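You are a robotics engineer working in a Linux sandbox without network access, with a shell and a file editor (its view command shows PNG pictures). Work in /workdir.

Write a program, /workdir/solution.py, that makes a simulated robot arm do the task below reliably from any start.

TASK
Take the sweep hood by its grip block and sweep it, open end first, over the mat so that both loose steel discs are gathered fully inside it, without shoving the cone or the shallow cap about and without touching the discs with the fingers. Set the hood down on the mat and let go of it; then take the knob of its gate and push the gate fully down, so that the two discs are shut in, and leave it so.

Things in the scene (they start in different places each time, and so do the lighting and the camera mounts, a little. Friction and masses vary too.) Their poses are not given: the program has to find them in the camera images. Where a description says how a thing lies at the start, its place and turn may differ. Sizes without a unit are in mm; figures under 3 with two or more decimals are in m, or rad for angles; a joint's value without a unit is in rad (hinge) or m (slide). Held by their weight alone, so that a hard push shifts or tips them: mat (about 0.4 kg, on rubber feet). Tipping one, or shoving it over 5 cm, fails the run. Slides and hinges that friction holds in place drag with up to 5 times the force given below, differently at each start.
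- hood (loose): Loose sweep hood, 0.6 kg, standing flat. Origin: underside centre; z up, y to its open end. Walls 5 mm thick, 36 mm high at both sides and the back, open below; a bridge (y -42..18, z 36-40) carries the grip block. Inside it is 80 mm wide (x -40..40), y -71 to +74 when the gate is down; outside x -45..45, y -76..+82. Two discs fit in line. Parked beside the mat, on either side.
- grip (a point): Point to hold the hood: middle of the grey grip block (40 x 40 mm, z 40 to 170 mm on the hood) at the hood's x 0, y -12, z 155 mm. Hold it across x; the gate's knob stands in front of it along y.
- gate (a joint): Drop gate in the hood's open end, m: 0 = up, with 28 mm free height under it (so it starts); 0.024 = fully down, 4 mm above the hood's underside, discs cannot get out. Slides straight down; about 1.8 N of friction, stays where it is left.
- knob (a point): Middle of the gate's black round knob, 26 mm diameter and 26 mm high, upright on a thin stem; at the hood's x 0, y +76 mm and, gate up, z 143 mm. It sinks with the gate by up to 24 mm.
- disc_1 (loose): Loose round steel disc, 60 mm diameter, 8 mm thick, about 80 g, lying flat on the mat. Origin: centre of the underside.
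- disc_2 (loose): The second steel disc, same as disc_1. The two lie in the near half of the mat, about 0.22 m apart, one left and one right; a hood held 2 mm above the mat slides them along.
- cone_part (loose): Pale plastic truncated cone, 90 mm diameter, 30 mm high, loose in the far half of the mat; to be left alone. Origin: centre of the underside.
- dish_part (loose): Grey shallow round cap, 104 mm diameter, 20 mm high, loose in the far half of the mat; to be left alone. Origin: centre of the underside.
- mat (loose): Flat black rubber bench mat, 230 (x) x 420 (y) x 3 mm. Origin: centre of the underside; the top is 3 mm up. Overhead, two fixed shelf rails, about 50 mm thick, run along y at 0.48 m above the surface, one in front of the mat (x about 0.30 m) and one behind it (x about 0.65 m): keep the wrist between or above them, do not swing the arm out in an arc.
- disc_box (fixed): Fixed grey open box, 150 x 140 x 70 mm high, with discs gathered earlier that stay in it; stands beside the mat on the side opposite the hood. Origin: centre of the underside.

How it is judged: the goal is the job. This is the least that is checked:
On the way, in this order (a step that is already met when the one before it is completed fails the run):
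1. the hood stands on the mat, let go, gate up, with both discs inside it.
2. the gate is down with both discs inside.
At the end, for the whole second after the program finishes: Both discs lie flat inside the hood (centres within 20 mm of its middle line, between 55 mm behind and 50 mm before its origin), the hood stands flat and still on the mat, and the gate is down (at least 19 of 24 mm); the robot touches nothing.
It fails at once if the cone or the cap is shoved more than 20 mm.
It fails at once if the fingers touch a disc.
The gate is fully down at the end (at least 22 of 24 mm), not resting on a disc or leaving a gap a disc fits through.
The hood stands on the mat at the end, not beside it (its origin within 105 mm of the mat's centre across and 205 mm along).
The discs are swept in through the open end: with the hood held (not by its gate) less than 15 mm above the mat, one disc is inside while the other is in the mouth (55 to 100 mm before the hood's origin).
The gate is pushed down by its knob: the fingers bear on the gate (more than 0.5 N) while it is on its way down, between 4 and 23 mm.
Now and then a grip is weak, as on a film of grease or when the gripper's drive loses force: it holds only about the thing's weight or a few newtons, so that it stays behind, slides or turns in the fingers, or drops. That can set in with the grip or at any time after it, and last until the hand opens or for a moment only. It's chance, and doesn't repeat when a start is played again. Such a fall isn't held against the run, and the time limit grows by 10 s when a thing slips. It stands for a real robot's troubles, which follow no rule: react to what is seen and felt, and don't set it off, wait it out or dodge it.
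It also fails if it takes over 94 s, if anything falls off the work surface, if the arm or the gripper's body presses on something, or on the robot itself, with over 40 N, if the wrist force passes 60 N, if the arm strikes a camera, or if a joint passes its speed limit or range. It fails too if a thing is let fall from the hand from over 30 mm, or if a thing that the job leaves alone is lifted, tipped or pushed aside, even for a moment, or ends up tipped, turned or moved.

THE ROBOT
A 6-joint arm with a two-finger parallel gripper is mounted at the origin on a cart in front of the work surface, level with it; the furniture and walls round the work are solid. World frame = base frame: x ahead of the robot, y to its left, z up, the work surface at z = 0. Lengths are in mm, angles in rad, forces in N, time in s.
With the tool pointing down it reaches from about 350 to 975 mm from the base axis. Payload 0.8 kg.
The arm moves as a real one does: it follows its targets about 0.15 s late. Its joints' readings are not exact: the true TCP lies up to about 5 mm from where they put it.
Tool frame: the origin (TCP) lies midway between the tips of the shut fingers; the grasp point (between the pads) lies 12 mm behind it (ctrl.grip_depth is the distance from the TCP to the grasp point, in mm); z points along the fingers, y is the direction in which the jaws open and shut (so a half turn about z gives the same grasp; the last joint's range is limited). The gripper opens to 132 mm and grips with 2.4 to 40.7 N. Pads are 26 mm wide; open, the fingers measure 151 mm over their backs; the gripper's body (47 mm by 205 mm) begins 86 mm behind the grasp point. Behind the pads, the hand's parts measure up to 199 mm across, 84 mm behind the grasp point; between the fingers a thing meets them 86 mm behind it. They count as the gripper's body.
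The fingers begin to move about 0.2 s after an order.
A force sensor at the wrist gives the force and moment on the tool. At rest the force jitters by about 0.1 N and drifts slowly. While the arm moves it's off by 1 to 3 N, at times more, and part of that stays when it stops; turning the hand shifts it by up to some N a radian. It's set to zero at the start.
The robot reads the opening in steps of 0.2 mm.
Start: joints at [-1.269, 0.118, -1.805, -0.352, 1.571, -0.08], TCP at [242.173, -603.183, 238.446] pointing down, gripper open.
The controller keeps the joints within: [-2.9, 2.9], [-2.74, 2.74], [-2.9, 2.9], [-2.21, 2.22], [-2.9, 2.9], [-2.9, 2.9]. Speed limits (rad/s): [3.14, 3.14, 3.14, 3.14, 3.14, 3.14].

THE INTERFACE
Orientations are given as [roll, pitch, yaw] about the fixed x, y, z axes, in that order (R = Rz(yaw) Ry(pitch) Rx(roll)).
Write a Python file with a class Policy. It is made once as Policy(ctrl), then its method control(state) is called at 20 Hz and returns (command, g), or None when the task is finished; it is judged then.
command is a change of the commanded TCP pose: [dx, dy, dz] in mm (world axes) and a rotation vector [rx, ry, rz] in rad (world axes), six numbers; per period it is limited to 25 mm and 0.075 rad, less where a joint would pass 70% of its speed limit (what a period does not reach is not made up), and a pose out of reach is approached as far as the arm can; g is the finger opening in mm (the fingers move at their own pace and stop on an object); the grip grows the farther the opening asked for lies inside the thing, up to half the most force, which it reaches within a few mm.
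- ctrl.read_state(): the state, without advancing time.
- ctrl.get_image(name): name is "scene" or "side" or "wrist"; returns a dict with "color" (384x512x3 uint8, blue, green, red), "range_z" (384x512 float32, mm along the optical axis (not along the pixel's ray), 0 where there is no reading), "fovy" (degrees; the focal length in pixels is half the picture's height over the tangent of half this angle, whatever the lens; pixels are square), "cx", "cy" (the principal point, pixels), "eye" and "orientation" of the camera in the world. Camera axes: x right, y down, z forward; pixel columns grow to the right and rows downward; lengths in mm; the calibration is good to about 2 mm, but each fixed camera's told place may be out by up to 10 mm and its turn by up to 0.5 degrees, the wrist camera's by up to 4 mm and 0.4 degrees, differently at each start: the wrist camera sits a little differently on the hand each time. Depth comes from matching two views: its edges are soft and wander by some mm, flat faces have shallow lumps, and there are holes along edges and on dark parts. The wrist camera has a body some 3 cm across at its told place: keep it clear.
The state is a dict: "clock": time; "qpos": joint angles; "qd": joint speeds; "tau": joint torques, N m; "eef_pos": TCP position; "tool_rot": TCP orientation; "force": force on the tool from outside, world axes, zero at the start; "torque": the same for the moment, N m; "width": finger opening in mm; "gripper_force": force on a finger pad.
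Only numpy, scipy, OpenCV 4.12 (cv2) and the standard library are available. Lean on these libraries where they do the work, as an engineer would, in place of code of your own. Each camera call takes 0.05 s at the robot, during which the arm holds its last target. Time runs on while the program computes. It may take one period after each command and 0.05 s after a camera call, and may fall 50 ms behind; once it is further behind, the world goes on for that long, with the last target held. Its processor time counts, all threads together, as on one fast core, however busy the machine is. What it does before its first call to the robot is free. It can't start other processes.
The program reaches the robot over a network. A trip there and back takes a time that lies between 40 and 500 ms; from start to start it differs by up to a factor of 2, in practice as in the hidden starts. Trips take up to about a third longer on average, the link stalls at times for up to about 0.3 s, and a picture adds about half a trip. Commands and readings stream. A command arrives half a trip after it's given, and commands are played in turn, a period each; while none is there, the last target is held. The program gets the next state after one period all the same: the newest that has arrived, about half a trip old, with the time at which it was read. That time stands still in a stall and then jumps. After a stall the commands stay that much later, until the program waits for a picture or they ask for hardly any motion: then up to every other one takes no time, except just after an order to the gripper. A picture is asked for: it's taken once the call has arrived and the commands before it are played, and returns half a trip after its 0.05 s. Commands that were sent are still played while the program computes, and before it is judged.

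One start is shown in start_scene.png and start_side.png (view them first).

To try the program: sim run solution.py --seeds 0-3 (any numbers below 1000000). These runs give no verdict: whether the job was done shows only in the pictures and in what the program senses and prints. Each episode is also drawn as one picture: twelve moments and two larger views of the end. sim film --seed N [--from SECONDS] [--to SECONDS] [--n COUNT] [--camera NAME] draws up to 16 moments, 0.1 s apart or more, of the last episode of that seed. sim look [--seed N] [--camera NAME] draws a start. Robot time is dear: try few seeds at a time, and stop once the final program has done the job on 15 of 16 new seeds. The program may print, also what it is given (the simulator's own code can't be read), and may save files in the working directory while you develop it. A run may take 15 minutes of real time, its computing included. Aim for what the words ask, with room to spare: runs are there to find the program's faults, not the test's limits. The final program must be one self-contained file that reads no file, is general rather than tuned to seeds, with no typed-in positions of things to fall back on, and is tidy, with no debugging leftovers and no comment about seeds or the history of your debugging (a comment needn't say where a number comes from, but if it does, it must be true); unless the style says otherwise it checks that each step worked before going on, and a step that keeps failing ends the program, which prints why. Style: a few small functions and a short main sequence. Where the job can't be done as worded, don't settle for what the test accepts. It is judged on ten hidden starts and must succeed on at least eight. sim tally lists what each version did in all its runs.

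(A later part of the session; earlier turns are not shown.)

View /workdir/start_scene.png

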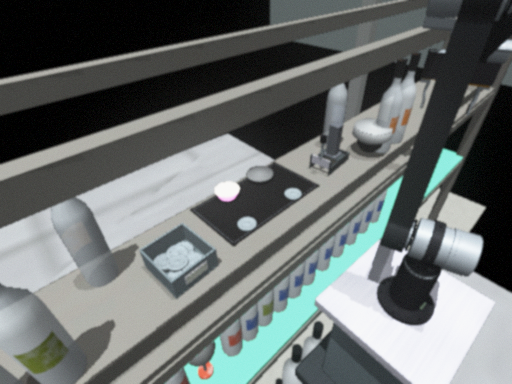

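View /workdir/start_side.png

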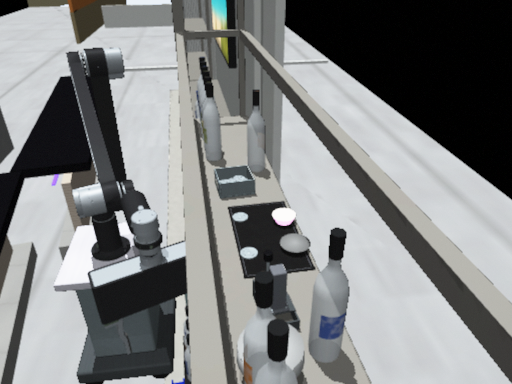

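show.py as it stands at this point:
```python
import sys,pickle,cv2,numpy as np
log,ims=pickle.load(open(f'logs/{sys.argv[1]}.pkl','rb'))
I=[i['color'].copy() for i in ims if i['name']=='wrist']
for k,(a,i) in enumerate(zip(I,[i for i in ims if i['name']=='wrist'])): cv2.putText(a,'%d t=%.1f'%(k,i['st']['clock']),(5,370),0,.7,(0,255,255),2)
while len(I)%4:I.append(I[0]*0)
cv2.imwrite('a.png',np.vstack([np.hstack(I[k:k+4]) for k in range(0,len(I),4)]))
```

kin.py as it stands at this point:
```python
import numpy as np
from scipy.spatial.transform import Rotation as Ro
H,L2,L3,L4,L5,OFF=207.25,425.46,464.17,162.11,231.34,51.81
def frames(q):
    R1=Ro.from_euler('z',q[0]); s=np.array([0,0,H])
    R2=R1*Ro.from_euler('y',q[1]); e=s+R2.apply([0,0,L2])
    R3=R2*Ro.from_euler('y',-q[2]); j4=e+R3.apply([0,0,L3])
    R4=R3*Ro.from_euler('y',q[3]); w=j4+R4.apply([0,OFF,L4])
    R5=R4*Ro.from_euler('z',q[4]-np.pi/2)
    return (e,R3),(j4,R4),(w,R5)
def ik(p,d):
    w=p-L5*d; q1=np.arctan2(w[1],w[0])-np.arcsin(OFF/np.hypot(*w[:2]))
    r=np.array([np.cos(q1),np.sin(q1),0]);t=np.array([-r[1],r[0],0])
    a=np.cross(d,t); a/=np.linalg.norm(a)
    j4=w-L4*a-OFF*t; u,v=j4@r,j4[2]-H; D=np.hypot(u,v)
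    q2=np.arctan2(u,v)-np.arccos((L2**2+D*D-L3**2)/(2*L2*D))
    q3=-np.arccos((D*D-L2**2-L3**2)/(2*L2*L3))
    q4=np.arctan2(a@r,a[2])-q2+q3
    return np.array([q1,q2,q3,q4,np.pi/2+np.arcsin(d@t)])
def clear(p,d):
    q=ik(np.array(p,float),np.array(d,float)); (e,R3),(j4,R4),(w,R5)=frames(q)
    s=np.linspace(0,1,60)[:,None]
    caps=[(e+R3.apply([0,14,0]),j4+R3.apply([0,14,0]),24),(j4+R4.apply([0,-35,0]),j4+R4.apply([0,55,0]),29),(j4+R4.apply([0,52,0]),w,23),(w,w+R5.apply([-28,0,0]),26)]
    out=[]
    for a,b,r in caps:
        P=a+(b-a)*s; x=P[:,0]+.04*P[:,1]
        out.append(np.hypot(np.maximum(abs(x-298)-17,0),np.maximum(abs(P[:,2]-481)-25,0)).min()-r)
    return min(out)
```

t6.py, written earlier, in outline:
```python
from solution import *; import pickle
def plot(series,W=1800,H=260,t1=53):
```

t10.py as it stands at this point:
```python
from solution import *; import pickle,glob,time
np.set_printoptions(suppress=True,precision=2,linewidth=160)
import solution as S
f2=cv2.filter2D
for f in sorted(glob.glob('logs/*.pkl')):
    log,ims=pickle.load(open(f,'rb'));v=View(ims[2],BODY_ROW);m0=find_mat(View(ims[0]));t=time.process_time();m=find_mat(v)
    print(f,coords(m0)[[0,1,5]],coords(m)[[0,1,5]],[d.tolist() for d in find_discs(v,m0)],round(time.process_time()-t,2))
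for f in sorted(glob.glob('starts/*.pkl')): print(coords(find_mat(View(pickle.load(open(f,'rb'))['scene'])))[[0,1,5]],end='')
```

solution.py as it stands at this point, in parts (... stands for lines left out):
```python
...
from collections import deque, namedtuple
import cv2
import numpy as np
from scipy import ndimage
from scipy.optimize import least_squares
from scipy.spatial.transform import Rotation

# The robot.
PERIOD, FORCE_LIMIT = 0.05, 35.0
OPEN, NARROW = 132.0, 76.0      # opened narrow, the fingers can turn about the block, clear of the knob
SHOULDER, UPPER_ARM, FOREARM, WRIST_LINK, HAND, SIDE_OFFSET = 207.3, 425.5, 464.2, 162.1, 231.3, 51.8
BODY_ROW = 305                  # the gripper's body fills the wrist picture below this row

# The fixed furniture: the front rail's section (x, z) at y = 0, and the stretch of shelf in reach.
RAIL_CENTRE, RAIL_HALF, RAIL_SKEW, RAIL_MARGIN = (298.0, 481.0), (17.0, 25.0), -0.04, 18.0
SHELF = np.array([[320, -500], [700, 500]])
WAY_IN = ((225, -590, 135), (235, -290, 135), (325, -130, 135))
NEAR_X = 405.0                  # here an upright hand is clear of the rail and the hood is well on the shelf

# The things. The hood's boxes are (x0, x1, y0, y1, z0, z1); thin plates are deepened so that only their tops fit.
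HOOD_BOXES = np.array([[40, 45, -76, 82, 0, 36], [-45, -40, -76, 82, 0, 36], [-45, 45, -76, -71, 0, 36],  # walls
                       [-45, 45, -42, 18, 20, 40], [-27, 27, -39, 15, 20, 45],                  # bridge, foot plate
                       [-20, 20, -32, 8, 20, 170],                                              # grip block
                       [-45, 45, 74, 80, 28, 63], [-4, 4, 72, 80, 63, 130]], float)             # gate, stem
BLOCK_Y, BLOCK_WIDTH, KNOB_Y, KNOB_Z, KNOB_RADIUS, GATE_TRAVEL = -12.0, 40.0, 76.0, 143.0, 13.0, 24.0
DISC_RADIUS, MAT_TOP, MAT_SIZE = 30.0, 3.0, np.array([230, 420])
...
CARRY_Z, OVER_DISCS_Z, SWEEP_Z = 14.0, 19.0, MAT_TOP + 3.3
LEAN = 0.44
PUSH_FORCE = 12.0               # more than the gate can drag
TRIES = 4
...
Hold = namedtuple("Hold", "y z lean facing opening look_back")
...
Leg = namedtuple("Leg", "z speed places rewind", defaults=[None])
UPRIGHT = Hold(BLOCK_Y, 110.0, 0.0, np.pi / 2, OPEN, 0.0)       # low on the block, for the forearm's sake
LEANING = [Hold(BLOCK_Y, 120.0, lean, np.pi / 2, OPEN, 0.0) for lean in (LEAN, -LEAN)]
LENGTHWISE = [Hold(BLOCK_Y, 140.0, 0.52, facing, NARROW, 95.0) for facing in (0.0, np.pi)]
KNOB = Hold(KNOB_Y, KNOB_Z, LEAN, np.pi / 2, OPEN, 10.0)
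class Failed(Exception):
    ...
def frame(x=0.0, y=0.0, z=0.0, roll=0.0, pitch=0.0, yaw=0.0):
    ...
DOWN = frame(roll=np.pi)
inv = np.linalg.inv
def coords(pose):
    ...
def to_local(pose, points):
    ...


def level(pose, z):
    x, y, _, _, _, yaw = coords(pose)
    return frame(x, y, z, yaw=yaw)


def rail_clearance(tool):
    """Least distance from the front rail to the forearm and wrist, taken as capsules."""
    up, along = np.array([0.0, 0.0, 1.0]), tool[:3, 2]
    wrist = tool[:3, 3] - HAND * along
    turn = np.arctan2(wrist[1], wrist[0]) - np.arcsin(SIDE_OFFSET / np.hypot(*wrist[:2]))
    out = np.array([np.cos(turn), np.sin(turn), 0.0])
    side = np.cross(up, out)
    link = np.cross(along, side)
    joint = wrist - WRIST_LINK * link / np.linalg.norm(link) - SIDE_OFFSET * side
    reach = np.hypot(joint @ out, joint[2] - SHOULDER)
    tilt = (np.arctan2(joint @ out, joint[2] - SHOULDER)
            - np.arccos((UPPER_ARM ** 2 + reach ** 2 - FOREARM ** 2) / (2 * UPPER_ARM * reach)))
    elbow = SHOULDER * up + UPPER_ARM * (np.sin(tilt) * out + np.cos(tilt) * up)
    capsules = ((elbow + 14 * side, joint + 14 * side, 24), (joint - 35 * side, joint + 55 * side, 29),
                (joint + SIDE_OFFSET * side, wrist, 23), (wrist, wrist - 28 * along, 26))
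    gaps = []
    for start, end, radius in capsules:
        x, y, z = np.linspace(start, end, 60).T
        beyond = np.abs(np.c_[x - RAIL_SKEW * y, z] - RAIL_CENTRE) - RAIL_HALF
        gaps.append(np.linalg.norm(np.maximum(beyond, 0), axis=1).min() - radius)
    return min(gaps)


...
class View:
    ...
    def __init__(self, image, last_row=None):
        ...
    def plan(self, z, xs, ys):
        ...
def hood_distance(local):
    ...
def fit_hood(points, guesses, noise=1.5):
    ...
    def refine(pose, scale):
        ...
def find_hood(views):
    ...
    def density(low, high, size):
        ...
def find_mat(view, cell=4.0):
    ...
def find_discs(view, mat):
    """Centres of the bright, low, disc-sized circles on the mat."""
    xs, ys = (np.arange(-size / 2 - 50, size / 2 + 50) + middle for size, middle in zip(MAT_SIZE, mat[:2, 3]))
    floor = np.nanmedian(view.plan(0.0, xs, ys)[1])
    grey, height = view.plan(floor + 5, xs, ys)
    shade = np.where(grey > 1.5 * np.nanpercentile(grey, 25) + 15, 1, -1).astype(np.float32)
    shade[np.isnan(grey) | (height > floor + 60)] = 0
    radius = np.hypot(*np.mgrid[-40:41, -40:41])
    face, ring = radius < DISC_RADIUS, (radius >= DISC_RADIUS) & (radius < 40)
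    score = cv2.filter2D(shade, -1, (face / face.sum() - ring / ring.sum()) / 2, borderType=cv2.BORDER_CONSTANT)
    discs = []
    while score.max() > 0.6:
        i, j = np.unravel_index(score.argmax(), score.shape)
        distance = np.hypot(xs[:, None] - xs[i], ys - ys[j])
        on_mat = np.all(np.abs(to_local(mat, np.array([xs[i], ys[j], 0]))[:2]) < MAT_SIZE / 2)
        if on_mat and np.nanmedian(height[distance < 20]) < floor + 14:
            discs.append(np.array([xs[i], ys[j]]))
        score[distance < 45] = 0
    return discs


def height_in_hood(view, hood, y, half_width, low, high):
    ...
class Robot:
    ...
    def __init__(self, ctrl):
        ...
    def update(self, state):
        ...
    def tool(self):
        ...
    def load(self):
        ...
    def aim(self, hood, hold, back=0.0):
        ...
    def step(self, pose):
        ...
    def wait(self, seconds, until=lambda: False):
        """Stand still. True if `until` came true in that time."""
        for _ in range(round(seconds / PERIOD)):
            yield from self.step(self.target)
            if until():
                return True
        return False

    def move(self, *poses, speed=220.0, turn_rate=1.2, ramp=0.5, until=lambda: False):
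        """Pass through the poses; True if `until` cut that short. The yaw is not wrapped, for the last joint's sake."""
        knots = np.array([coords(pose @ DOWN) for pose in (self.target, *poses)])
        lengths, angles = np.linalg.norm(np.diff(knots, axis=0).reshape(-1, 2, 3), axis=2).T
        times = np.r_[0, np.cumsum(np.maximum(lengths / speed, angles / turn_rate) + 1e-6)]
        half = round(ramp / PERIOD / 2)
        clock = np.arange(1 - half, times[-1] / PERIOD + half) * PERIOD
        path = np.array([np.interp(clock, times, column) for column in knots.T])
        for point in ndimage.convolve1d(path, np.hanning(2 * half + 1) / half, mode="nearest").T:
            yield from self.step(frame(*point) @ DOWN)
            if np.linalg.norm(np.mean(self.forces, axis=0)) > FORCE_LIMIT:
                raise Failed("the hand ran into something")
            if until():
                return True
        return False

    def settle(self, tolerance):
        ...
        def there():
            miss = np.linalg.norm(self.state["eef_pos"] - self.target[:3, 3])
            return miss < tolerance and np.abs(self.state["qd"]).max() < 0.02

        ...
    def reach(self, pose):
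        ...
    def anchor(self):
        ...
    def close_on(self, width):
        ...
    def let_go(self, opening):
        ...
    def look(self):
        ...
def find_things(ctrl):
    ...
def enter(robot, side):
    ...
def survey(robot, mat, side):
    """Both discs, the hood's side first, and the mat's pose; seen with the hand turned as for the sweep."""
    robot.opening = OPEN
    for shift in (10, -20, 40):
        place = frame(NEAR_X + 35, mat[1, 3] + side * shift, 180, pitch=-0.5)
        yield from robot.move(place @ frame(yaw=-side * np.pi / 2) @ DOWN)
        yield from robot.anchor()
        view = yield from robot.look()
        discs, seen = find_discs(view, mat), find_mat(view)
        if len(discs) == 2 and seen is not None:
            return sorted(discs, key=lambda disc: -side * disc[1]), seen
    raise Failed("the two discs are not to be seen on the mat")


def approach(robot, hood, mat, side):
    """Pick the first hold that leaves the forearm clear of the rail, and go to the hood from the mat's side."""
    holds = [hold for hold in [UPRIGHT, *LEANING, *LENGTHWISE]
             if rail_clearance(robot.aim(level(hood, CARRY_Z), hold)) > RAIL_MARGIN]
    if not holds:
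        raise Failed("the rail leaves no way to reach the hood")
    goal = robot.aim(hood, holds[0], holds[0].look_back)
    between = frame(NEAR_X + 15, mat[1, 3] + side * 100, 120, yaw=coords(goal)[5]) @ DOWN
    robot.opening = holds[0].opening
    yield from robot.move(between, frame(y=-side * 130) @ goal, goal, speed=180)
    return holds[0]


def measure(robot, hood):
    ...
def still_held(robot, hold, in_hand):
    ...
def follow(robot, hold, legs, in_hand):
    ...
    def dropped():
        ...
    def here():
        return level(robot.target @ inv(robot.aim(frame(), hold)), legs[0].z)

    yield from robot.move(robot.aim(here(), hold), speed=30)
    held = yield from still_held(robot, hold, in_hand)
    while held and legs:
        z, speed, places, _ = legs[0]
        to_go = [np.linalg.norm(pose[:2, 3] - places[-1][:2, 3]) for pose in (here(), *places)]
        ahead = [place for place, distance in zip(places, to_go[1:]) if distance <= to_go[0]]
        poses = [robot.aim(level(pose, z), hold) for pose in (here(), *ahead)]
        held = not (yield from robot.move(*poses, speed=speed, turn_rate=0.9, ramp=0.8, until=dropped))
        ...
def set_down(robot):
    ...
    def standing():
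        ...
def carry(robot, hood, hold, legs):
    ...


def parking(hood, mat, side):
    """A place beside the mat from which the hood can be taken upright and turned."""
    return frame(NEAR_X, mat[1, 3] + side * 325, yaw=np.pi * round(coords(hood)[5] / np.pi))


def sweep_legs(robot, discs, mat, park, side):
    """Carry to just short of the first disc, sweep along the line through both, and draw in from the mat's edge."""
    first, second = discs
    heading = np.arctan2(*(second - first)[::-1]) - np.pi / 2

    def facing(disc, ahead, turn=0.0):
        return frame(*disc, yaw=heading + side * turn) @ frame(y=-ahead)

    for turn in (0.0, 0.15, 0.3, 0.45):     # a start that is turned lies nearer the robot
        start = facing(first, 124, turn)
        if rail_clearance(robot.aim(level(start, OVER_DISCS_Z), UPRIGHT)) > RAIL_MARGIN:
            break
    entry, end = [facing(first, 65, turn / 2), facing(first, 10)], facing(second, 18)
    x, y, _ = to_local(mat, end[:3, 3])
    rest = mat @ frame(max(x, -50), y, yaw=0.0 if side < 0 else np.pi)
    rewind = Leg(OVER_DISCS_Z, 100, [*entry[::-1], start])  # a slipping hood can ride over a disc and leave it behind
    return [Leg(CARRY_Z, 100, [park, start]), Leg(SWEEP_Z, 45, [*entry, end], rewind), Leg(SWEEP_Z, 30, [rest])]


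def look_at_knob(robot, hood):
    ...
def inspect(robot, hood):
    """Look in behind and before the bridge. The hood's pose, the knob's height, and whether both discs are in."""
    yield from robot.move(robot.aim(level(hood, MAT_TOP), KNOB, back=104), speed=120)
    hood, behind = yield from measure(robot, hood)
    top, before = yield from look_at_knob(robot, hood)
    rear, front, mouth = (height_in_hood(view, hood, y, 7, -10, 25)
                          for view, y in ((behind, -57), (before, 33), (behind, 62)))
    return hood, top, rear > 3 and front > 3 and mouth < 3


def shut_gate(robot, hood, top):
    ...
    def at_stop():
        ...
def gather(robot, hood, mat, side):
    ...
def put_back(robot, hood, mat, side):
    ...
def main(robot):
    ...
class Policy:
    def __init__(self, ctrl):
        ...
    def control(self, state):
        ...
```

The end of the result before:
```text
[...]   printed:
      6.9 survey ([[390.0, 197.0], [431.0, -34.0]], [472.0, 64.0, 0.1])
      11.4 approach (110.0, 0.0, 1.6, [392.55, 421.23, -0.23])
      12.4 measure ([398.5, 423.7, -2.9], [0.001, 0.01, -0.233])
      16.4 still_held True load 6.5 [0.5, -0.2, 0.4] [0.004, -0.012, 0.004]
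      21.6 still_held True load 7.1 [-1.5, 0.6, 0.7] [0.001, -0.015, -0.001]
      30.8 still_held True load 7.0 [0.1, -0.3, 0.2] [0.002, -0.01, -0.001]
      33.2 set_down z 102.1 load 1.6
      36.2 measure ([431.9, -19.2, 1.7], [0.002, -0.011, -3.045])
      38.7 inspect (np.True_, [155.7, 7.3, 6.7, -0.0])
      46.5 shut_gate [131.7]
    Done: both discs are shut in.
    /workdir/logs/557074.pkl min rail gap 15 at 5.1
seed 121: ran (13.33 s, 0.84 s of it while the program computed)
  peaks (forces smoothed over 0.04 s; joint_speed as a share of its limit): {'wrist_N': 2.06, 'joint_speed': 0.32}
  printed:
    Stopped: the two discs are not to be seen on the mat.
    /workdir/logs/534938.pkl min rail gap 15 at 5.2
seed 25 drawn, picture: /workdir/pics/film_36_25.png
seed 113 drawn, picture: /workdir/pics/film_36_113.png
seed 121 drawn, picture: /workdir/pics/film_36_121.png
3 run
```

```bash
cd /workdir; python3 show.py 534938; python3 - <<'E'
from solution import *; import pickle
log,ims=pickle.load(open('logs/534938.pkl','rb'))
m0=find_mat(View(ims[0]));print(coords(m0))
for im in ims[2:]:
    v=View(im,BODY_ROW);m=find_mat(v);print(None if m is None else coords(m),find_discs(v,m0),np.percentile(v.grey,[10,25,50,75]))
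E
```

View /workdir/a.png

```text
[4.68e+02 1.08e+02 0.00e+00 0.00e+00 0.00e+00 1.80e-01]
[4.68e+02 8.40e+01 0.00e+00 0.00e+00 0.00e+00 1.80e-01] [array([415., -23.])] [  2.  44. 118. 209.]
[4.64e+02 1.00e+02 0.00e+00 0.00e+00 0.00e+00 1.80e-01] [array([415., -23.])] [  2.  40. 118. 209.]
[4.68e+02 9.60e+01 0.00e+00 0.00e+00 0.00e+00 1.80e-01] [] [  2.  34. 116. 209.]
```

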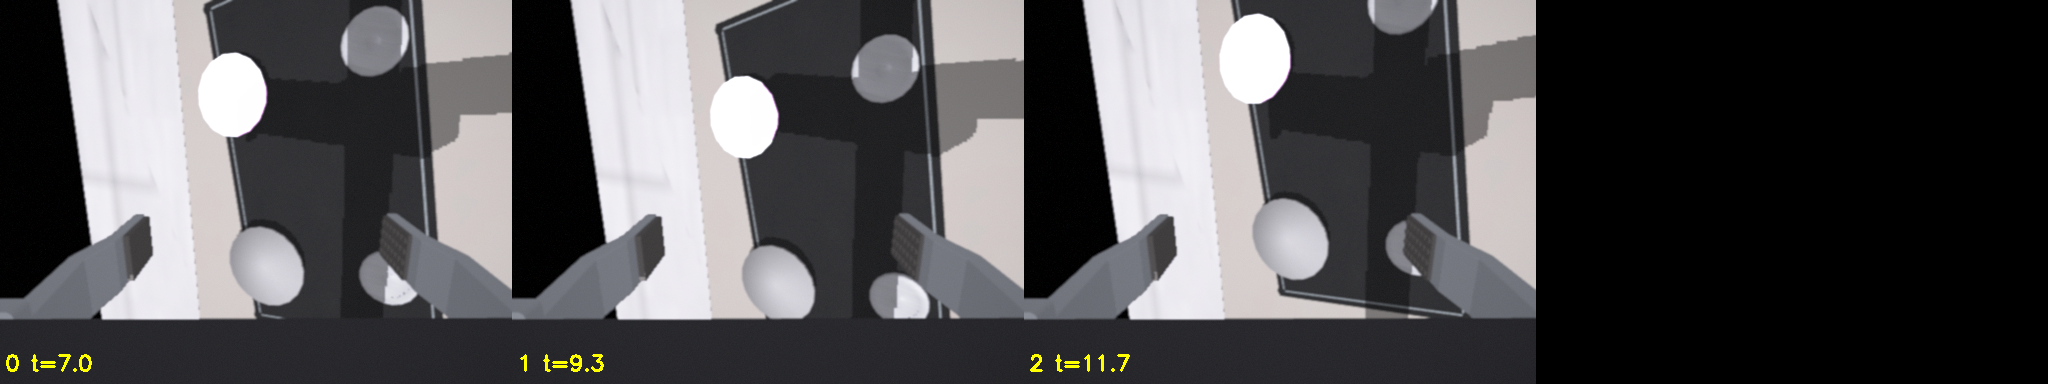

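```bash
cd /workdir; rm -f /tmp/lk; for s in $(seq 200 359); do echo $s $(sim look --seed $s --camera side | cut -d' ' -f2) >> /tmp/lk; done; python3 -c "
import cv2,numpy as np
L=[l.split() for l in open('/tmp/lk')];o=[]
for s,f in L:
    im=cv2.imread(f);a=im[170:290,215:345];m=(a.min(2)>245)&(a[...,2].astype(int)+a[...,0]>=2*a[...,1].astype(int))
    d=cv2.blur((im.max(2)<65).astype(np.float32),(60,55))[200:270,245:310];y,x=np.unravel_index(d.argmax(),d.shape)
    c=im[110:350,150:380].copy();cv2.putText(c,s,(3,18),0,.6,(0,0,255),2);o.append((x,y,c))
X=np.array([(x,y) for x,y,_ in o]);k=np.argsort(-np.abs(X-np.median(X,0)).sum(1))[:40]
I=[o[i][2] for i in k]
cv2.imwrite('a.png',np.vstack([np.hstack(I[k:k+8]) for k in range(0,40,8)]))"
```

View /workdir/a.png

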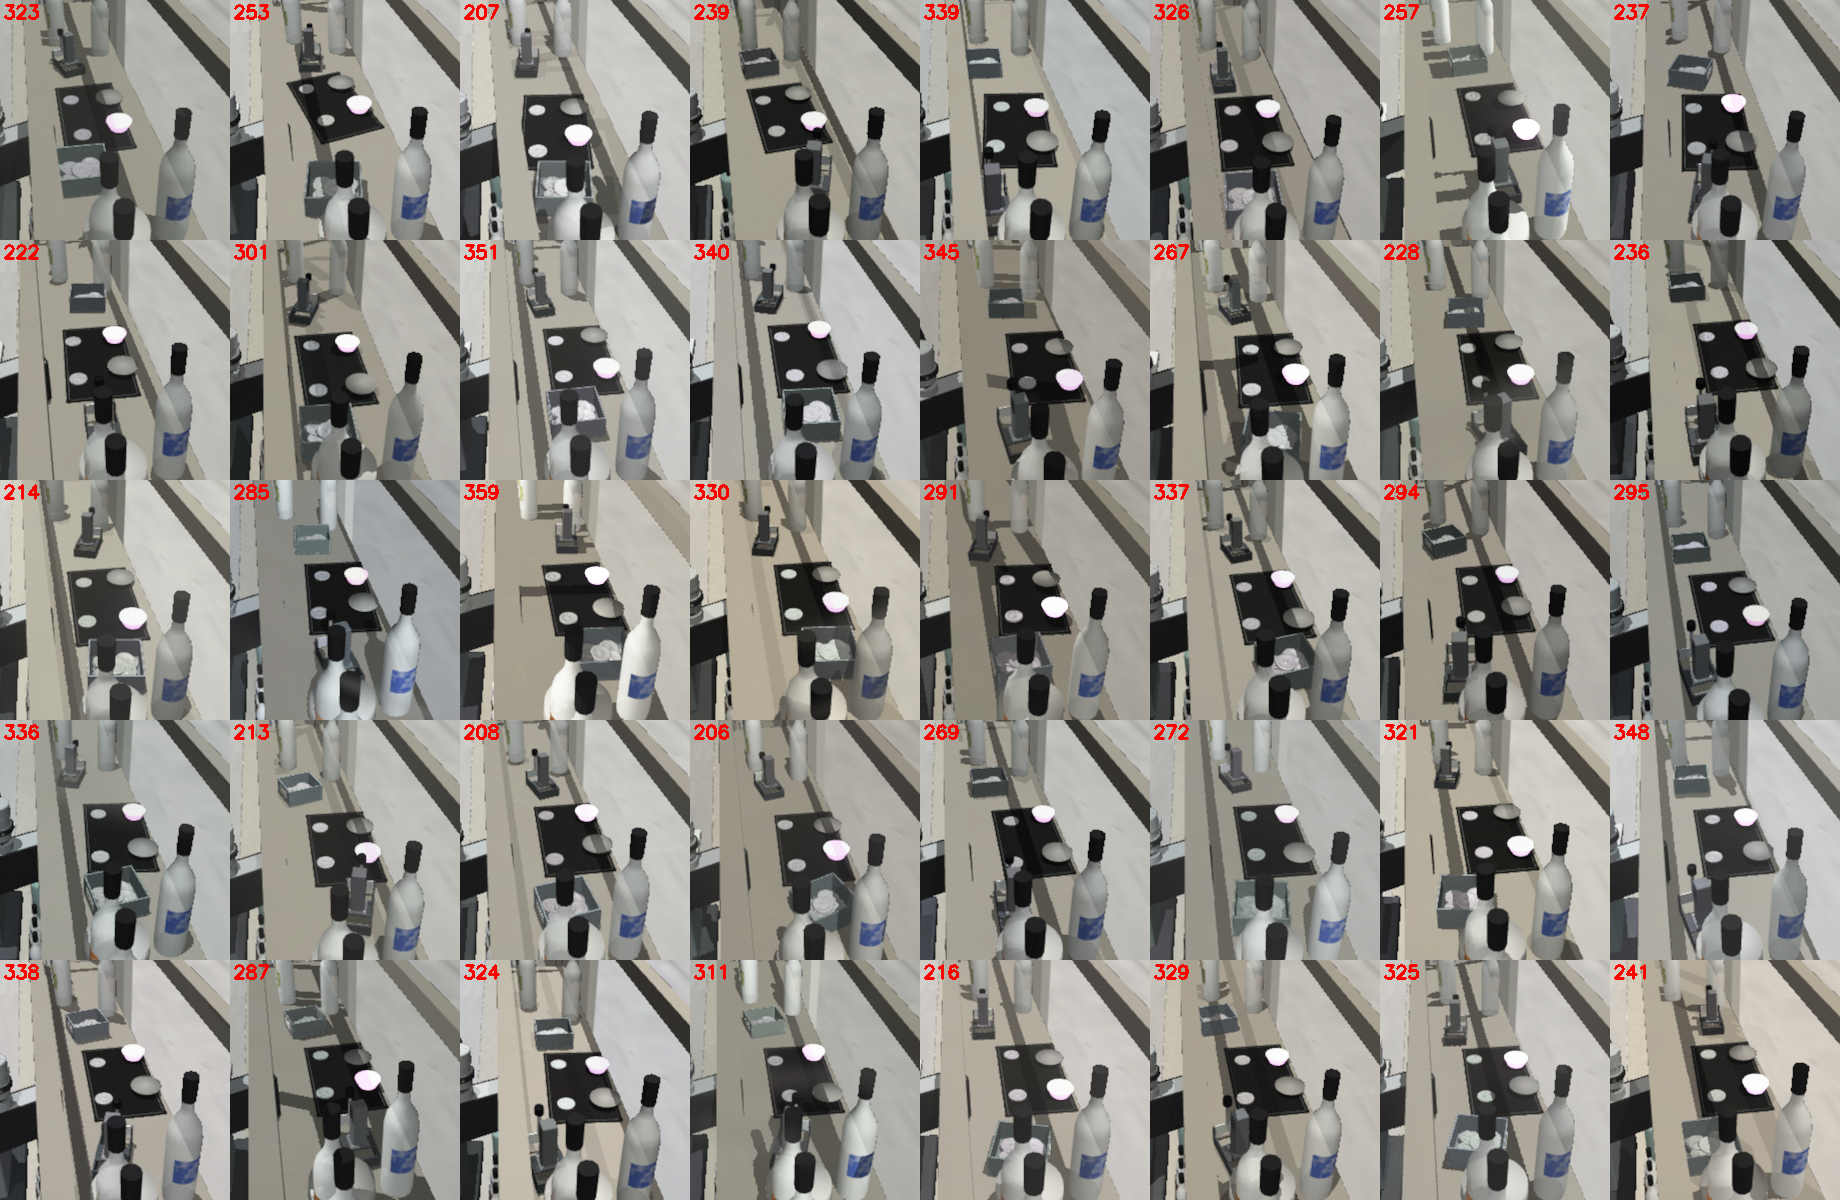

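```bash
cd /workdir; python3 - <<'E'
s=open('solution.py').read()
def rep(a,b):
    global s
    assert s.count(a)==1,a
    s=s.replace(a,b)
rep("((225, -590, 135), (235, -290, 135), (325, -130, 135))","((225, -590, 135), (220, -270, 135), (295, -140, 135), (335, -50, 140))")
rep("NEAR_X = 405.0                  # here an upright hand is clear of the rail and the hood is well on the shelf",
    "NEAR_X = 405.0                  # here an upright hand is clear of the rail and the hood is well on the shelf\nFREE_Y = (-380.0, 430.0)        # between the bowl and the bottles")
rep("[700, 500]]","[700, 540]]")
rep("BODY_ROW = 305 ","LAST_JOINT_LIMIT = 2.8\nBODY_ROW = 305 ")
rep('''def rail_clearance(tool):''','''def base_turn(tool):
    """The first joint's angle for a pose of the tool."""
    x, y, _ = tool[:3, 3] - HAND * tool[:3, 2]
    return np.arctan2(y, x) - np.arcsin(SIDE_OFFSET / np.hypot(x, y))


def within_reach(tool):
    return rail_clearance(tool) > RAIL_MARGIN and abs(base_turn(tool) - coords(tool)[5]) < LAST_JOINT_LIMIT


def rail_clearance(tool):''')
rep("    turn = np.arctan2(wrist[1], wrist[0]) - np.arcsin(SIDE_OFFSET / np.hypot(*wrist[:2]))\n","    turn = base_turn(tool)\n")
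rep('''[UPRIGHT, *LEANING, *LENGTHWISE]
             if rail_clearance(robot.aim(level(hood, CARRY_Z), hold)) > RAIL_MARGIN]''','''[UPRIGHT, *LEANING, *LENGTHWISE] if within_reach(robot.aim(level(hood, CARRY_Z), hold))]''')
rep("if rail_clearance(robot.aim(level(start, OVER_DISCS_Z), UPRIGHT)) > RAIL_MARGIN:","if within_reach(robot.aim(level(start, OVER_DISCS_Z), UPRIGHT)):")
rep("frame(NEAR_X, mat[1, 3] + side * 325, yaw","frame(NEAR_X, np.clip(mat[1, 3] + side * 325, *FREE_Y), yaw")
rep('''    for shift in (10, -20, 40):
        place = frame(NEAR_X + 35, mat[1, 3] + side * shift, 180, pitch=-0.5)
''','''    tilt = np.interp(mat[0, 3], (470, 540), (0.33, 0.5))    # less over a near mat, lest the elbow fold too far
    for shift in (10, -20, 40):
        place = mat @ frame(-97, side * shift, 174, pitch=-tilt)
''')
rep('''    face, ring = radius < DISC_RADIUS, (radius >= DISC_RADIUS) & (radius < 40)
    score = cv2.filter2D(shade, -1, (face / face.sum() - ring / ring.sum()) / 2, borderType=cv2.BORDER_CONSTANT)
    discs = []
    while score.max() > 0.6:''','''
    def mean_seen(shape):
        total, seen = (cv2.filter2D(layer, -1, shape / shape.sum(), borderType=cv2.BORDER_CONSTANT)
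                       for layer in (shade, np.abs(shade)))
        return total / np.maximum(seen, 0.6)

    score = (mean_seen(radius < DISC_RADIUS) - mean_seen((radius >= DISC_RADIUS) & (radius < 40))) / 2
    discs = []
    while score.max() > 0.65:''')
rep("height > floor + 60","height > floor + 40")
open('solution.py','w').write(s)
E
OMP_NUM_THREADS=1 python3 t10.py | head -14
python3 - <<'E'
from solution import *; import glob,pickle
class C:
    grip_depth=11.5
    def read_state(s): return dict(eef_pos=np.array([242,-600,236.]),tool_rot=np.array([np.pi,0,-1.189]),force=np.zeros(3))
import kin
for m in((545,0,0),(470,100,.2),(470,-60,-.1),(505,0,.3),(560,0,0),(450,0,0)):
  for side in(1,-1):
    r=Robot(C());mat=frame(*m[:2],yaw=m[2]);c=[];q=[]
    tilt=np.interp(m[0],(470,540),(.33,.5))
    for g in(enter(r,side),r.move(mat@frame(-97,side*10,174,pitch=-tilt)@frame(yaw=-side*np.pi/2)@DOWN),r.move(frame(420,m[1]+side*100,120,yaw=1.57)@DOWN)):
        for _ in g:
            if r.target[1,3]>-560:c.append(rail_clearance(r.target));q.append(kin.ik(r.target[:3,3],r.target[:3,2])[2])
    print(m,side,round(min(c)),round(min(q),2))
for f in sorted(glob.glob('starts/*.pkl')):
    d=pickle.load(open(f,'rb'));print(coords(find_hood([View(d[n]) for n in('scene','side')]))[[0,1]].round(),end='')
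for f in sorted(glob.glob('logs/*.pkl')):
    l,i=pickle.load(open(f,'rb'));print(coords(find_hood([View(i[0]),View(i[1])]))[[0,1]].round(),end='')
E
```

```text
logs/518221.pkl [540.     4.    -0.04] [540.     8.    -0.04] [[480.0, -101.0], [481.0, 117.0]] 0.18
logs/519133.pkl [540.    12.    -0.04] [540.     0.    -0.02] [[487.0, 137.0], [465.0, -115.0]] 0.17
logs/520381.pkl [540.    16.    -0.04] [540.    16.    -0.06] [[487.0, 138.0], [471.0, -95.0]] 0.17
logs/520509.pkl [460.   32.    0.2] [476.   36.    0.2] [[449.0, -94.0], [405.0, 128.0]] 0.17
logs/529425.pkl [548.   -16.    -0.02] [540.   4.   0.] [[462.0, 99.0], [460.0, -122.0]] 0.18
logs/532257.pkl [556.    -4.    -0.04] [544.     8.    -0.04] [[478.0, 138.0], [468.0, -88.0]] 0.18
logs/534938.pkl [468.   108.     0.18] [468.    84.     0.18] [[415.0, -23.0], [379.0, 213.0]] 0.17
logs/542021.pkl [548.     4.    -0.02] [536.    -4.    -0.06] [[480.0, 138.0], [463.0, -93.0]] 0.17
logs/542795.pkl [560.     4.     0.02] [540.    12.     0.02] [[484.0, -102.0], [464.0, 136.0]] 0.17
logs/545750.pkl [536.     0.    -0.04] [540.     4.    -0.06] [[475.0, -100.0], [479.0, 104.0]] 0.17
logs/545921.pkl [544.   4.   0.] [544.  -8.   0.] [[477.0, -124.0], [466.0, 124.0]] 0.18
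logs/546040.pkl [552.     0.    -0.04] [544.     0.    -0.04] [[495.0, -125.0], [499.0, 138.0]] 0.18
logs/549342.pkl [532.     0.     0.02] [540.     0.     0.02] [[474.0, 99.0], [470.0, -126.0]] 0.18
logs/557074.pkl [480.   100.     0.08] [472.   64.    0.1] [[390.0, 197.0], [431.0, -35.0]] 0.17
(545, 0, 0) 1 23 -2.67
(545, 0, 0) -1 23 -2.67
(470, 100, 0.2) 1 11 -2.69
(470, 100, 0.2) -1 11 -2.69
(470, -60, -0.1) 1 11 -2.71
(470, -60, -0.1) -1 11 -2.7
(505, 0, 0.3) 1 18 -2.68
(505, 0, 0.3) -1 18 -2.66
(560, 0, 0) 1 25 -2.64
(560, 0, 0) -1 25 -2.64
(450, 0, 0) 1 12 -2.74
(450, 0, 0) -1 12 -2.74
[477. 393.][ 506. -332.][442. 444.][ 407. -392.][ 403. -338.][ 480. -389.][432. 430.][ 398. -409.][518. 377.][ 548. -326.][438. 352.][ 399. -345.][411. 397.][ 403. -308.][ 527. -354.][ 390. -354.][443. 358.][452. 398.][433. 401.][508. 389.][427. 362.][477. 393.][ 506. -332.][415. 427.][ 405. -391.][ 519. -354.][422. 432.][518. 377.][ 548. -326.][ 399. -345.][452. 407.][411. 397.][ 517. -328.][393. 421.]
```

```bash
cd /workdir; python3 - <<'E'
s=open('solution.py').read()
s=s.replace('''    tilt = np.interp(mat[0, 3], (470, 540), (0.33, 0.5))    # less over a near mat, lest the elbow fold too far
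''','''    # Over a near mat the hand tilts less, lest the elbow fold too far, and so must stay lower for the rail.
    tilt, height = (np.interp(mat[0, 3], (470, 540), span) for span in ((0.33, 0.5), (165, 176)))
''').replace("side * shift, 174,","side * shift, height,")
open('solution.py','w').write(s)
E
cat solution.py wrap.txt > dev.py; sim run dev.py --seeds 121,253,239,339
```

```text
seed 121: ran (50.94 s, 1.08 s of it while the program computed)
  peaks (forces smoothed over 0.04 s; joint_speed as a share of its limit): {'wrist_N': 16.21, 'joint_speed': 0.39}
  printed:
      6.7 survey ([[380.0, 213.0], [416.0, -23.0]], [464.0, 112.0, 0.18])
      11.0 approach (110.0, 0.0, 1.6, [421.91, 431.59, -0.09])
      12.1 measure ([424.5, 431.2, -1.7], [0.002, 0.016, -0.079])
      16.5 still_held True load 6.4 [-0.8, 1.2, 0.1] [0.009, -0.013, 0.0]
      21.9 still_held True load 6.6 [0.3, 1.0, 0.2] [0.006, -0.004, -0.001]
      31.2 still_held True load 6.3 [0.4, 0.5, 0.4] [0.004, -0.006, 0.001]
      34.1 set_down z 101.9 load 1.7
      37.0 measure ([436.3, -1.4, 2.1], [0.002, -0.005, -2.957])
      39.5 inspect (np.True_, [155.9, 7.5, 6.7, 0.2])
      49.4 shut_gate [131.9]
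    Done: both discs are shut in.
    /workdir/logs/534938.pkl min rail gap 10 at 5.5
seed 253: ran (106.51 s, 2.05 s of it while the program computed)
  peaks (forces smoothed over 0.04 s; joint_speed as a share of its limit): {'wrist_N': 18.31, 'joint_speed': 0.49}
  printed:
      7.0 survey ([[412.0, 208.0], [464.0, -13.0]], [492.0, 96.0, 0.24])
      11.2 approach (120.0, 0.44, 1.6, [441.62, 423.13, -0.12])
      12.7 measure ([438.0, 423.4, -3.8], [0.009, 0.023, -0.126])
      17.8 still_held True load 6.1 [-3.9, 1.4, 1.1] [-0.008, -0.006, -0.009]
      22.4 set_down z 108.9 load 1.8
      25.9 measure ([405.3, 422.1, -4.4], [0.004, 0.014, -0.008])
      31.0 still_held True load 6.4 [-0.3, 0.1, -0.2] [0.007, -0.004, -0.003]
      36.2 still_held True load 6.3 [-1.1, -0.8, 0.2] [0.005, -0.014, -0.006]
      42.1 set_down z 105.0 load 1.9
    The hood slipped; taking it again.
      44.3 measure ([436.4, 98.2, -0.9], [0.0, -0.007, -2.913])
      49.8 still_held True load 6.0 [-0.9, -0.2, -0.0] [-0.004, -0.004, 0.001]
      53.9 still_held True load 6.2 [-1.0, 0.1, 0.3] [-0.006, -0.003, 0.003]
      55.6 set_down z 108.1 load 1.3
    The hood slipped; taking it again.
      57.6 measure ([393.1, 288.4, -1.3], [0.039, 0.001, -2.915])
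      62.4 still_held False load 2.4 [6.1, -1.3, 6.4] [0.031, 0.039, 0.035]
      62.5 set_down z 117.5 load 1.9
    The hood slipped; taking it again.
      66.8 measure ([393.3, 289.8, -1.4], [0.038, 0.003, -2.92])
      73.3 still_held True load 6.3 [-1.9, 0.3, 0.3] [0.001, -0.008, -0.006]
      75.7 still_held True load 6.4 [-1.5, 0.8, 0.2] [0.002, -0.007, 0.0]
      85.5 still_held True load 6.5 [-1.0, 0.1, 0.3] [0.004, -0.01, 0.008]
      88.1 set_down z 100.9 load 0.8
      91.6 measure ([466.9, 3.5, -0.9], [-0.004, -0.006, -2.899])
      94.3 inspect (np.True_, [156.3, 7.1, 6.9, 0.1])
      104.9 shut_gate [132.2]
    Done: both discs are shut in.
    /workdir/logs/538309.pkl min rail gap 22 at 5.4
seed 239: ran (65.99 s, 1.38 s of it while the program computed)
  peaks (forces smoothed over 0.04 s; joint_speed as a share of its limit): {'wrist_N': 18.12, 'joint_speed': 0.39}
  printed:
      7.5 survey ([[437.0, -47.0], [407.0, 160.0]], [480.0, 68.0, 0.1])
      11.5 approach (140.0, 0.52, 0.0, [514.89, -331.77, -0.33])
      12.8 measure ([510.5, -324.1, -2.2], [0.003, -0.001, -0.298])
      18.0 still_held True load 6.8 [0.4, 0.4, -0.9] [0.012, 0.005, 0.005]
      23.3 set_down z 130.1 load 1.6
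      27.2 measure ([408.8, -256.6, -1.0], [0.013, 0.002, 0.01])
      32.0 still_held True load 7.1 [-0.6, 0.3, -0.6] [-0.004, 0.001, 0.003]
      35.5 still_held True load 7.2 [-0.7, 0.2, -0.6] [-0.002, 0.002, 0.005]
      44.6 still_held True load 7.3 [-1.5, -0.2, -0.3] [-0.004, -0.006, 0.008]
      47.2 set_down z 101.6 load 0.7
      50.7 measure ([425.0, 146.0, 1.6], [0.017, 0.005, 0.099])
      53.5 inspect (np.True_, [154.5, 7.5, 5.9, -0.2])
      64.5 shut_gate [130.5]
    Done: both discs are shut in.
    /workdir/logs/520789.pkl min rail gap 11 at 6.2
seed 339: ran (50.38 s, 1.14 s of it while the program computed)
  peaks (forces smoothed over 0.04 s; joint_speed as a share of its limit): {'wrist_N': 21.61, 'joint_speed': 0.4}
  printed:
      7.6 survey ([[412.0, -143.0], [449.0, 79.0]], [488.0, -36.0, -0.06])
      10.4 approach (110.0, 0.0, 1.6, [366.82, -411.89, 0.06])
      12.1 measure ([381.1, -402.6, -1.9], [0.01, 0.006, 0.03])
      17.8 still_held True load 5.8 [-0.5, 0.3, -0.5] [-0.002, -0.009, 0.004]
      21.6 still_held True load 5.6 [-0.4, -0.0, -0.1] [-0.003, -0.007, 0.004]
      31.0 still_held True load 5.8 [0.2, 0.1, 0.2] [-0.003, -0.0, 0.003]
      33.7 set_down z 101.7 load 0.6
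      37.1 measure ([448.9, 61.0, 2.0], [0.007, 0.007, -0.056])
      40.1 inspect (np.True_, [155.5, 7.0, 6.1, -0.1])
      48.8 shut_gate [131.4]
    Done: both discs are shut in.
    /workdir/logs/518349.pkl min rail gap 11 at 6.2
seed 121 drawn, picture: /workdir/pics/film_40_121.png
seed 239 drawn, picture: /workdir/pics/film_40_239.png
seed 253 drawn, picture: /workdir/pics/film_40_253.png
seed 339 drawn, picture: /workdir/pics/film_40_339.png
4 run
```

```bash
cd /workdir; python3 - <<'E'
from t6 import *
log,ims=pickle.load(open('logs/538309.pkl','rb'));log=[l for l in log if 34<l[0]['clock']<76];g=lambda k:np.array([l[0][k] for l in log]);t=g('clock')-34
cv2.imwrite('b.png',plot([('force (t-34)',t,g('force').T,(-9,9)),('torque',t,g('torque').T,(-1.2,1.2)),('w,gf',t,[g('width'),g('gripper_force')],(0,60)),('z',t,[g('eef_pos')[:,2],np.array([l[1][2,3] for l in log])],(90,126))],t1=42))
E
sim film --seed 253 --from 40 --to 66 --n 16 --camera wrist
```

View /workdir/b.png

```text
picture: /workdir/pics/part_1_253.png
```

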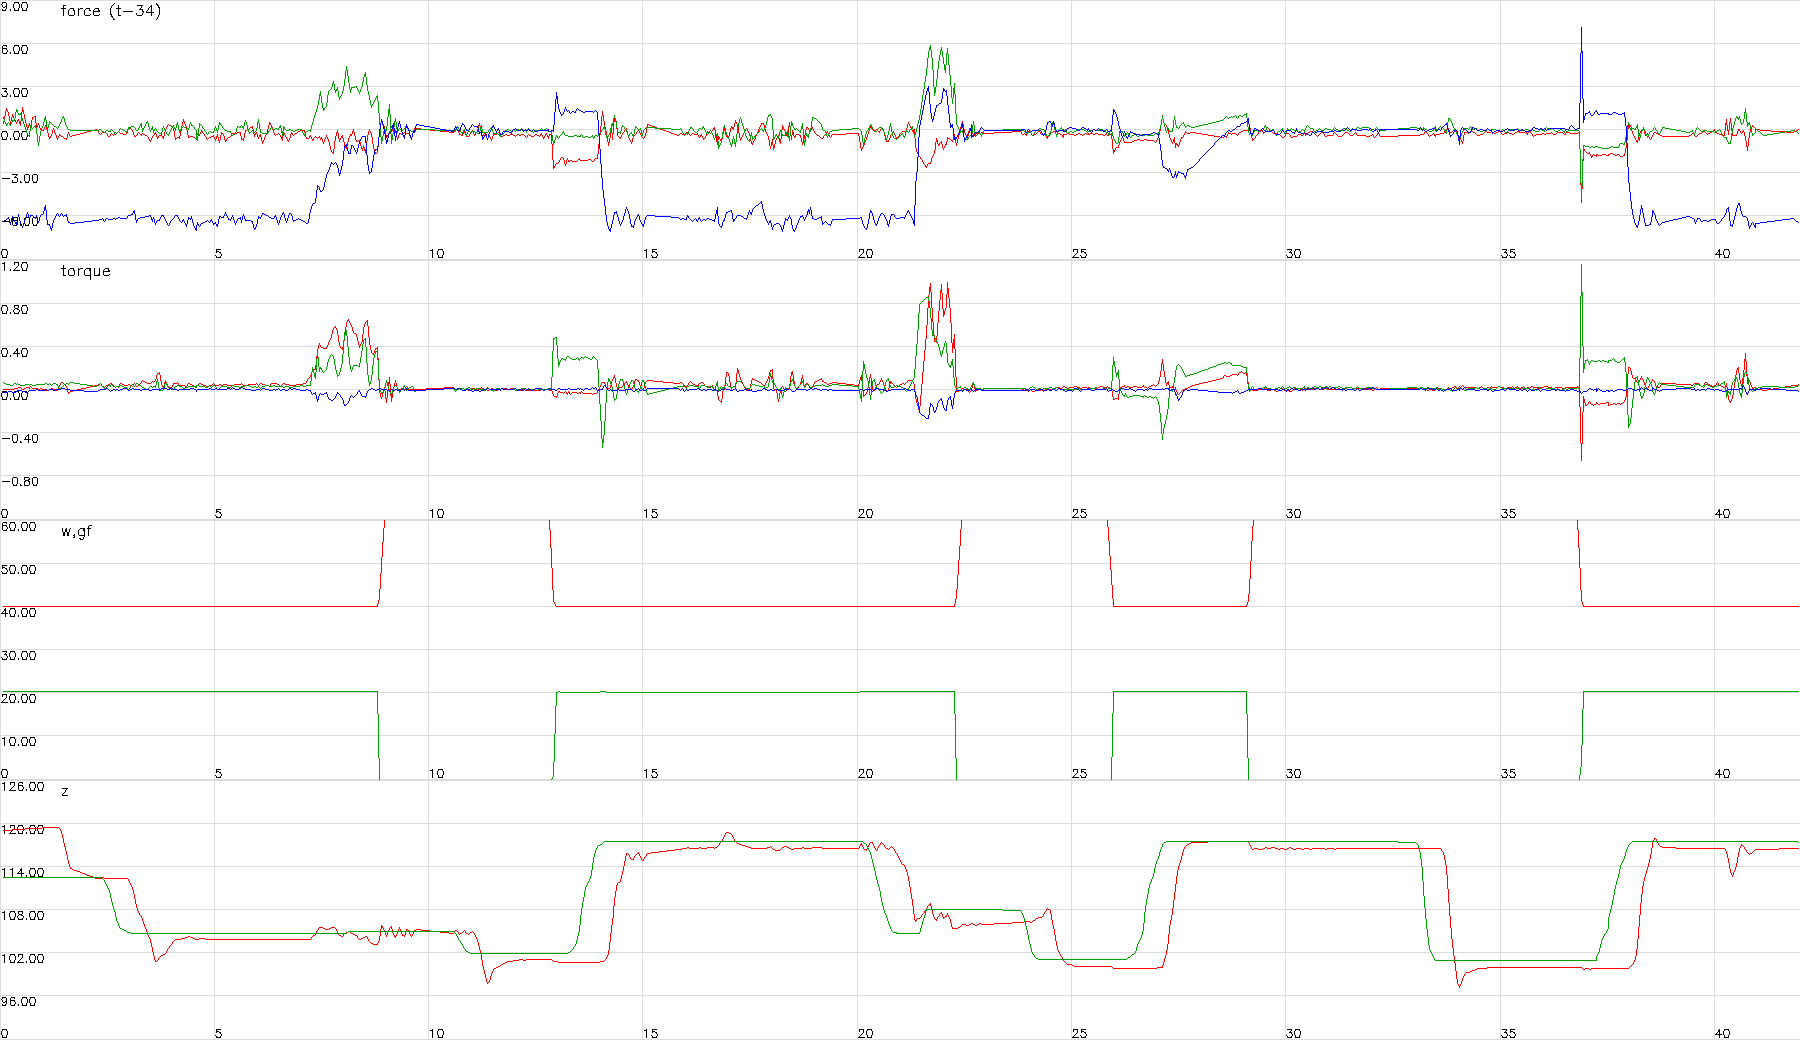

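```bash
cd /workdir; python3 - <<'E'
s=open('solution.py').read()
def rep(a,b):
    global s
    assert s.count(a)==1,a
    s=s.replace(a,b)
rep("TRIES = 4","TRIES = 6")
rep('''turn_rate=1.2, ramp=0.5, until=lambda: False):''','''climb=220.0, turn_rate=1.2, ramp=0.5, until=lambda: False):''')
rep('''        times = np.r_[0, np.cumsum(np.maximum(lengths / speed, angles / turn_rate) + 1e-6)]
''','''        spans = np.max([lengths / speed, np.abs(np.diff(knots[:, 2])) / climb, angles / turn_rate], axis=0)
        times = np.r_[0, np.cumsum(spans + 1e-6)]
''')
rep("speed=speed, turn_rate=0.9","speed=speed, climb=12, turn_rate=0.9")
rep('''np.abs(self.state["qd"]).max() < 0.02''','''np.abs(self.state["qd"]).max() < 0.035''')
rep('''    return hood, top, rear > 3 and front > 3 and mouth < 3
''','''    flat = np.abs(coords(hood)[3:5]).max() < 0.033
    return hood, top, flat and rear > 3 and front > 3 and mouth < 3
''')
rep('''def sweep_legs(robot, discs, mat, park, side):''','''def sweep_legs(robot, discs, mat, park, side):''')
open('solution.py','w').write(s)
E
cat > injA.txt <<'E'

_i=inspect; _n=[0]
def inspect(robot,hood):
    h,t,ok=yield from _i(robot,hood); _n[0]+=1
    return h,t,ok and _n[0]>1
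E
cat > injB.txt <<'E'

_P=Policy
class Policy(_P):
    stage=0
    def control(s,state):
        r=super().control(state)
        if r is None: return r
        if r[1]==16 and s.stage<2: s.stage=1; return r[0],25.6
        if s.stage==1: s.stage=2
        return r
E
cat solution.py wrap.txt injA.txt > devA.py; cat solution.py wrap.txt injB.txt > devB.py; sim run devA.py --seeds 11; sim run devB.py --seeds 20
```

```text
seed 11: ran (92.26 s, 1.93 s of it while the program computed)
  peaks (forces smoothed over 0.04 s; joint_speed as a share of its limit): {'wrist_N': 16.82, 'joint_speed': 0.46}
  printed:
      7.2 survey ([[475.0, -101.0], [478.0, 104.0]], [540.0, 0.0, -0.06])
      9.9 approach (110.0, 0.0, 1.6, [398.64, -344.95, -0.24])
      10.8 measure ([401.2, -341.8, -4.9], [0.013, -0.003, -0.259])
      14.7 still_held True load 6.1 [1.0, -0.4, -0.4] [0.003, -0.005, -0.001]
      18.2 still_held True load 6.1 [1.0, -1.0, 0.3] [-0.002, -0.008, -0.001]
      27.1 still_held True load 6.2 [1.9, -0.9, 0.4] [-0.0, -0.004, 0.005]
      29.9 set_down z 101.6 load 1.4
      32.7 measure ([498.8, 87.5, -2.3], [0.005, -0.004, -0.073])
      35.4 inspect (np.True_, [155.3, 6.7, 5.4, -0.3])
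    The discs are not both inside; starting over.
      37.5 measure ([498.1, 85.6, -1.7], [0.007, 0.004, -0.066])
      41.8 still_held True load 5.9 [-0.2, 0.1, -1.5] [-0.001, 0.007, 0.004]
      50.6 set_down z 97.9 load 1.9
      55.6 survey ([[488.0, 48.0], [493.0, 111.0]], [540.0, 4.0, -0.06])
      58.2 approach (110.0, 0.0, 1.6, [405.04, -325.18, 0.0])
      59.2 measure ([407.2, -326.6, -5.0], [0.014, -0.006, 0.0])
      62.9 still_held True load 5.8 [-1.0, 0.4, -0.6] [-0.003, 0.007, 0.001]
      67.7 still_held True load 6.1 [-0.6, 0.6, -0.2] [-0.003, 0.004, -0.005]
      73.6 still_held True load 6.1 [-1.3, 0.5, -0.1] [-0.002, -0.002, -0.002]
      76.1 set_down z 101.4 load 2.0
      79.2 measure ([499.4, 96.2, -2.3], [0.004, -0.0, -0.05])
      81.6 inspect (np.True_, [155.3, 6.7, 5.4, -0.3, 155.4, 6.2, 5.9, -0.3])
      90.7 shut_gate [155.4, 6.2, 5.9, -0.3, 131.3]
    Done: both discs are shut in.
    /workdir/logs/545750.pkl min rail gap 12 at 5.8
seed 11 drawn, picture: /workdir/pics/film_41_11.png
1 run
seed 20: ran (65.53 s, 1.52 s of it while the program computed)
  peaks (forces smoothed over 0.04 s; joint_speed as a share of its limit): {'wrist_N': 17.14, 'joint_speed': 0.46}
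  printed:
      7.6 survey ([[460.0, -122.0], [462.0, 99.0]], [540.0, 4.0, 0.0])
      11.3 approach (140.0, 0.52, 0.0, [404.85, -391.45, 0.42])
      12.4 measure ([406.4, -416.0, -1.6], [0.014, -0.002, 0.554])
      17.9 still_held True load 4.8 [-0.5, 1.1, -0.6] [-0.001, 0.005, 0.0]
      22.8 set_down z 130.0 load 1.5
      27.0 measure ([405.9, -318.3, -2.0], [0.009, 0.012, 0.006])
      32.0 still_held True load 5.0 [-2.9, -0.4, -1.0] [-0.003, -0.006, -0.002]
      34.7 still_held True load 5.3 [-2.4, -0.4, -0.9] [-0.005, -0.004, 0.002]
      44.3 still_held True load 5.4 [-1.7, -0.3, -0.7] [-0.009, 0.001, -0.001]
      47.8 set_down z 101.9 load 1.4
      51.0 measure ([492.9, 80.7, 1.5], [0.008, 0.013, 0.0])
      53.7 inspect (np.True_, [155.5, 7.3, 6.0, -0.4])
      64.0 shut_gate [131.4]
    Done: both discs are shut in.
    /workdir/logs/529425.pkl min rail gap 13 at 6.0
seed 20 drawn, picture: /workdir/pics/film_42_20.png
1 run
```

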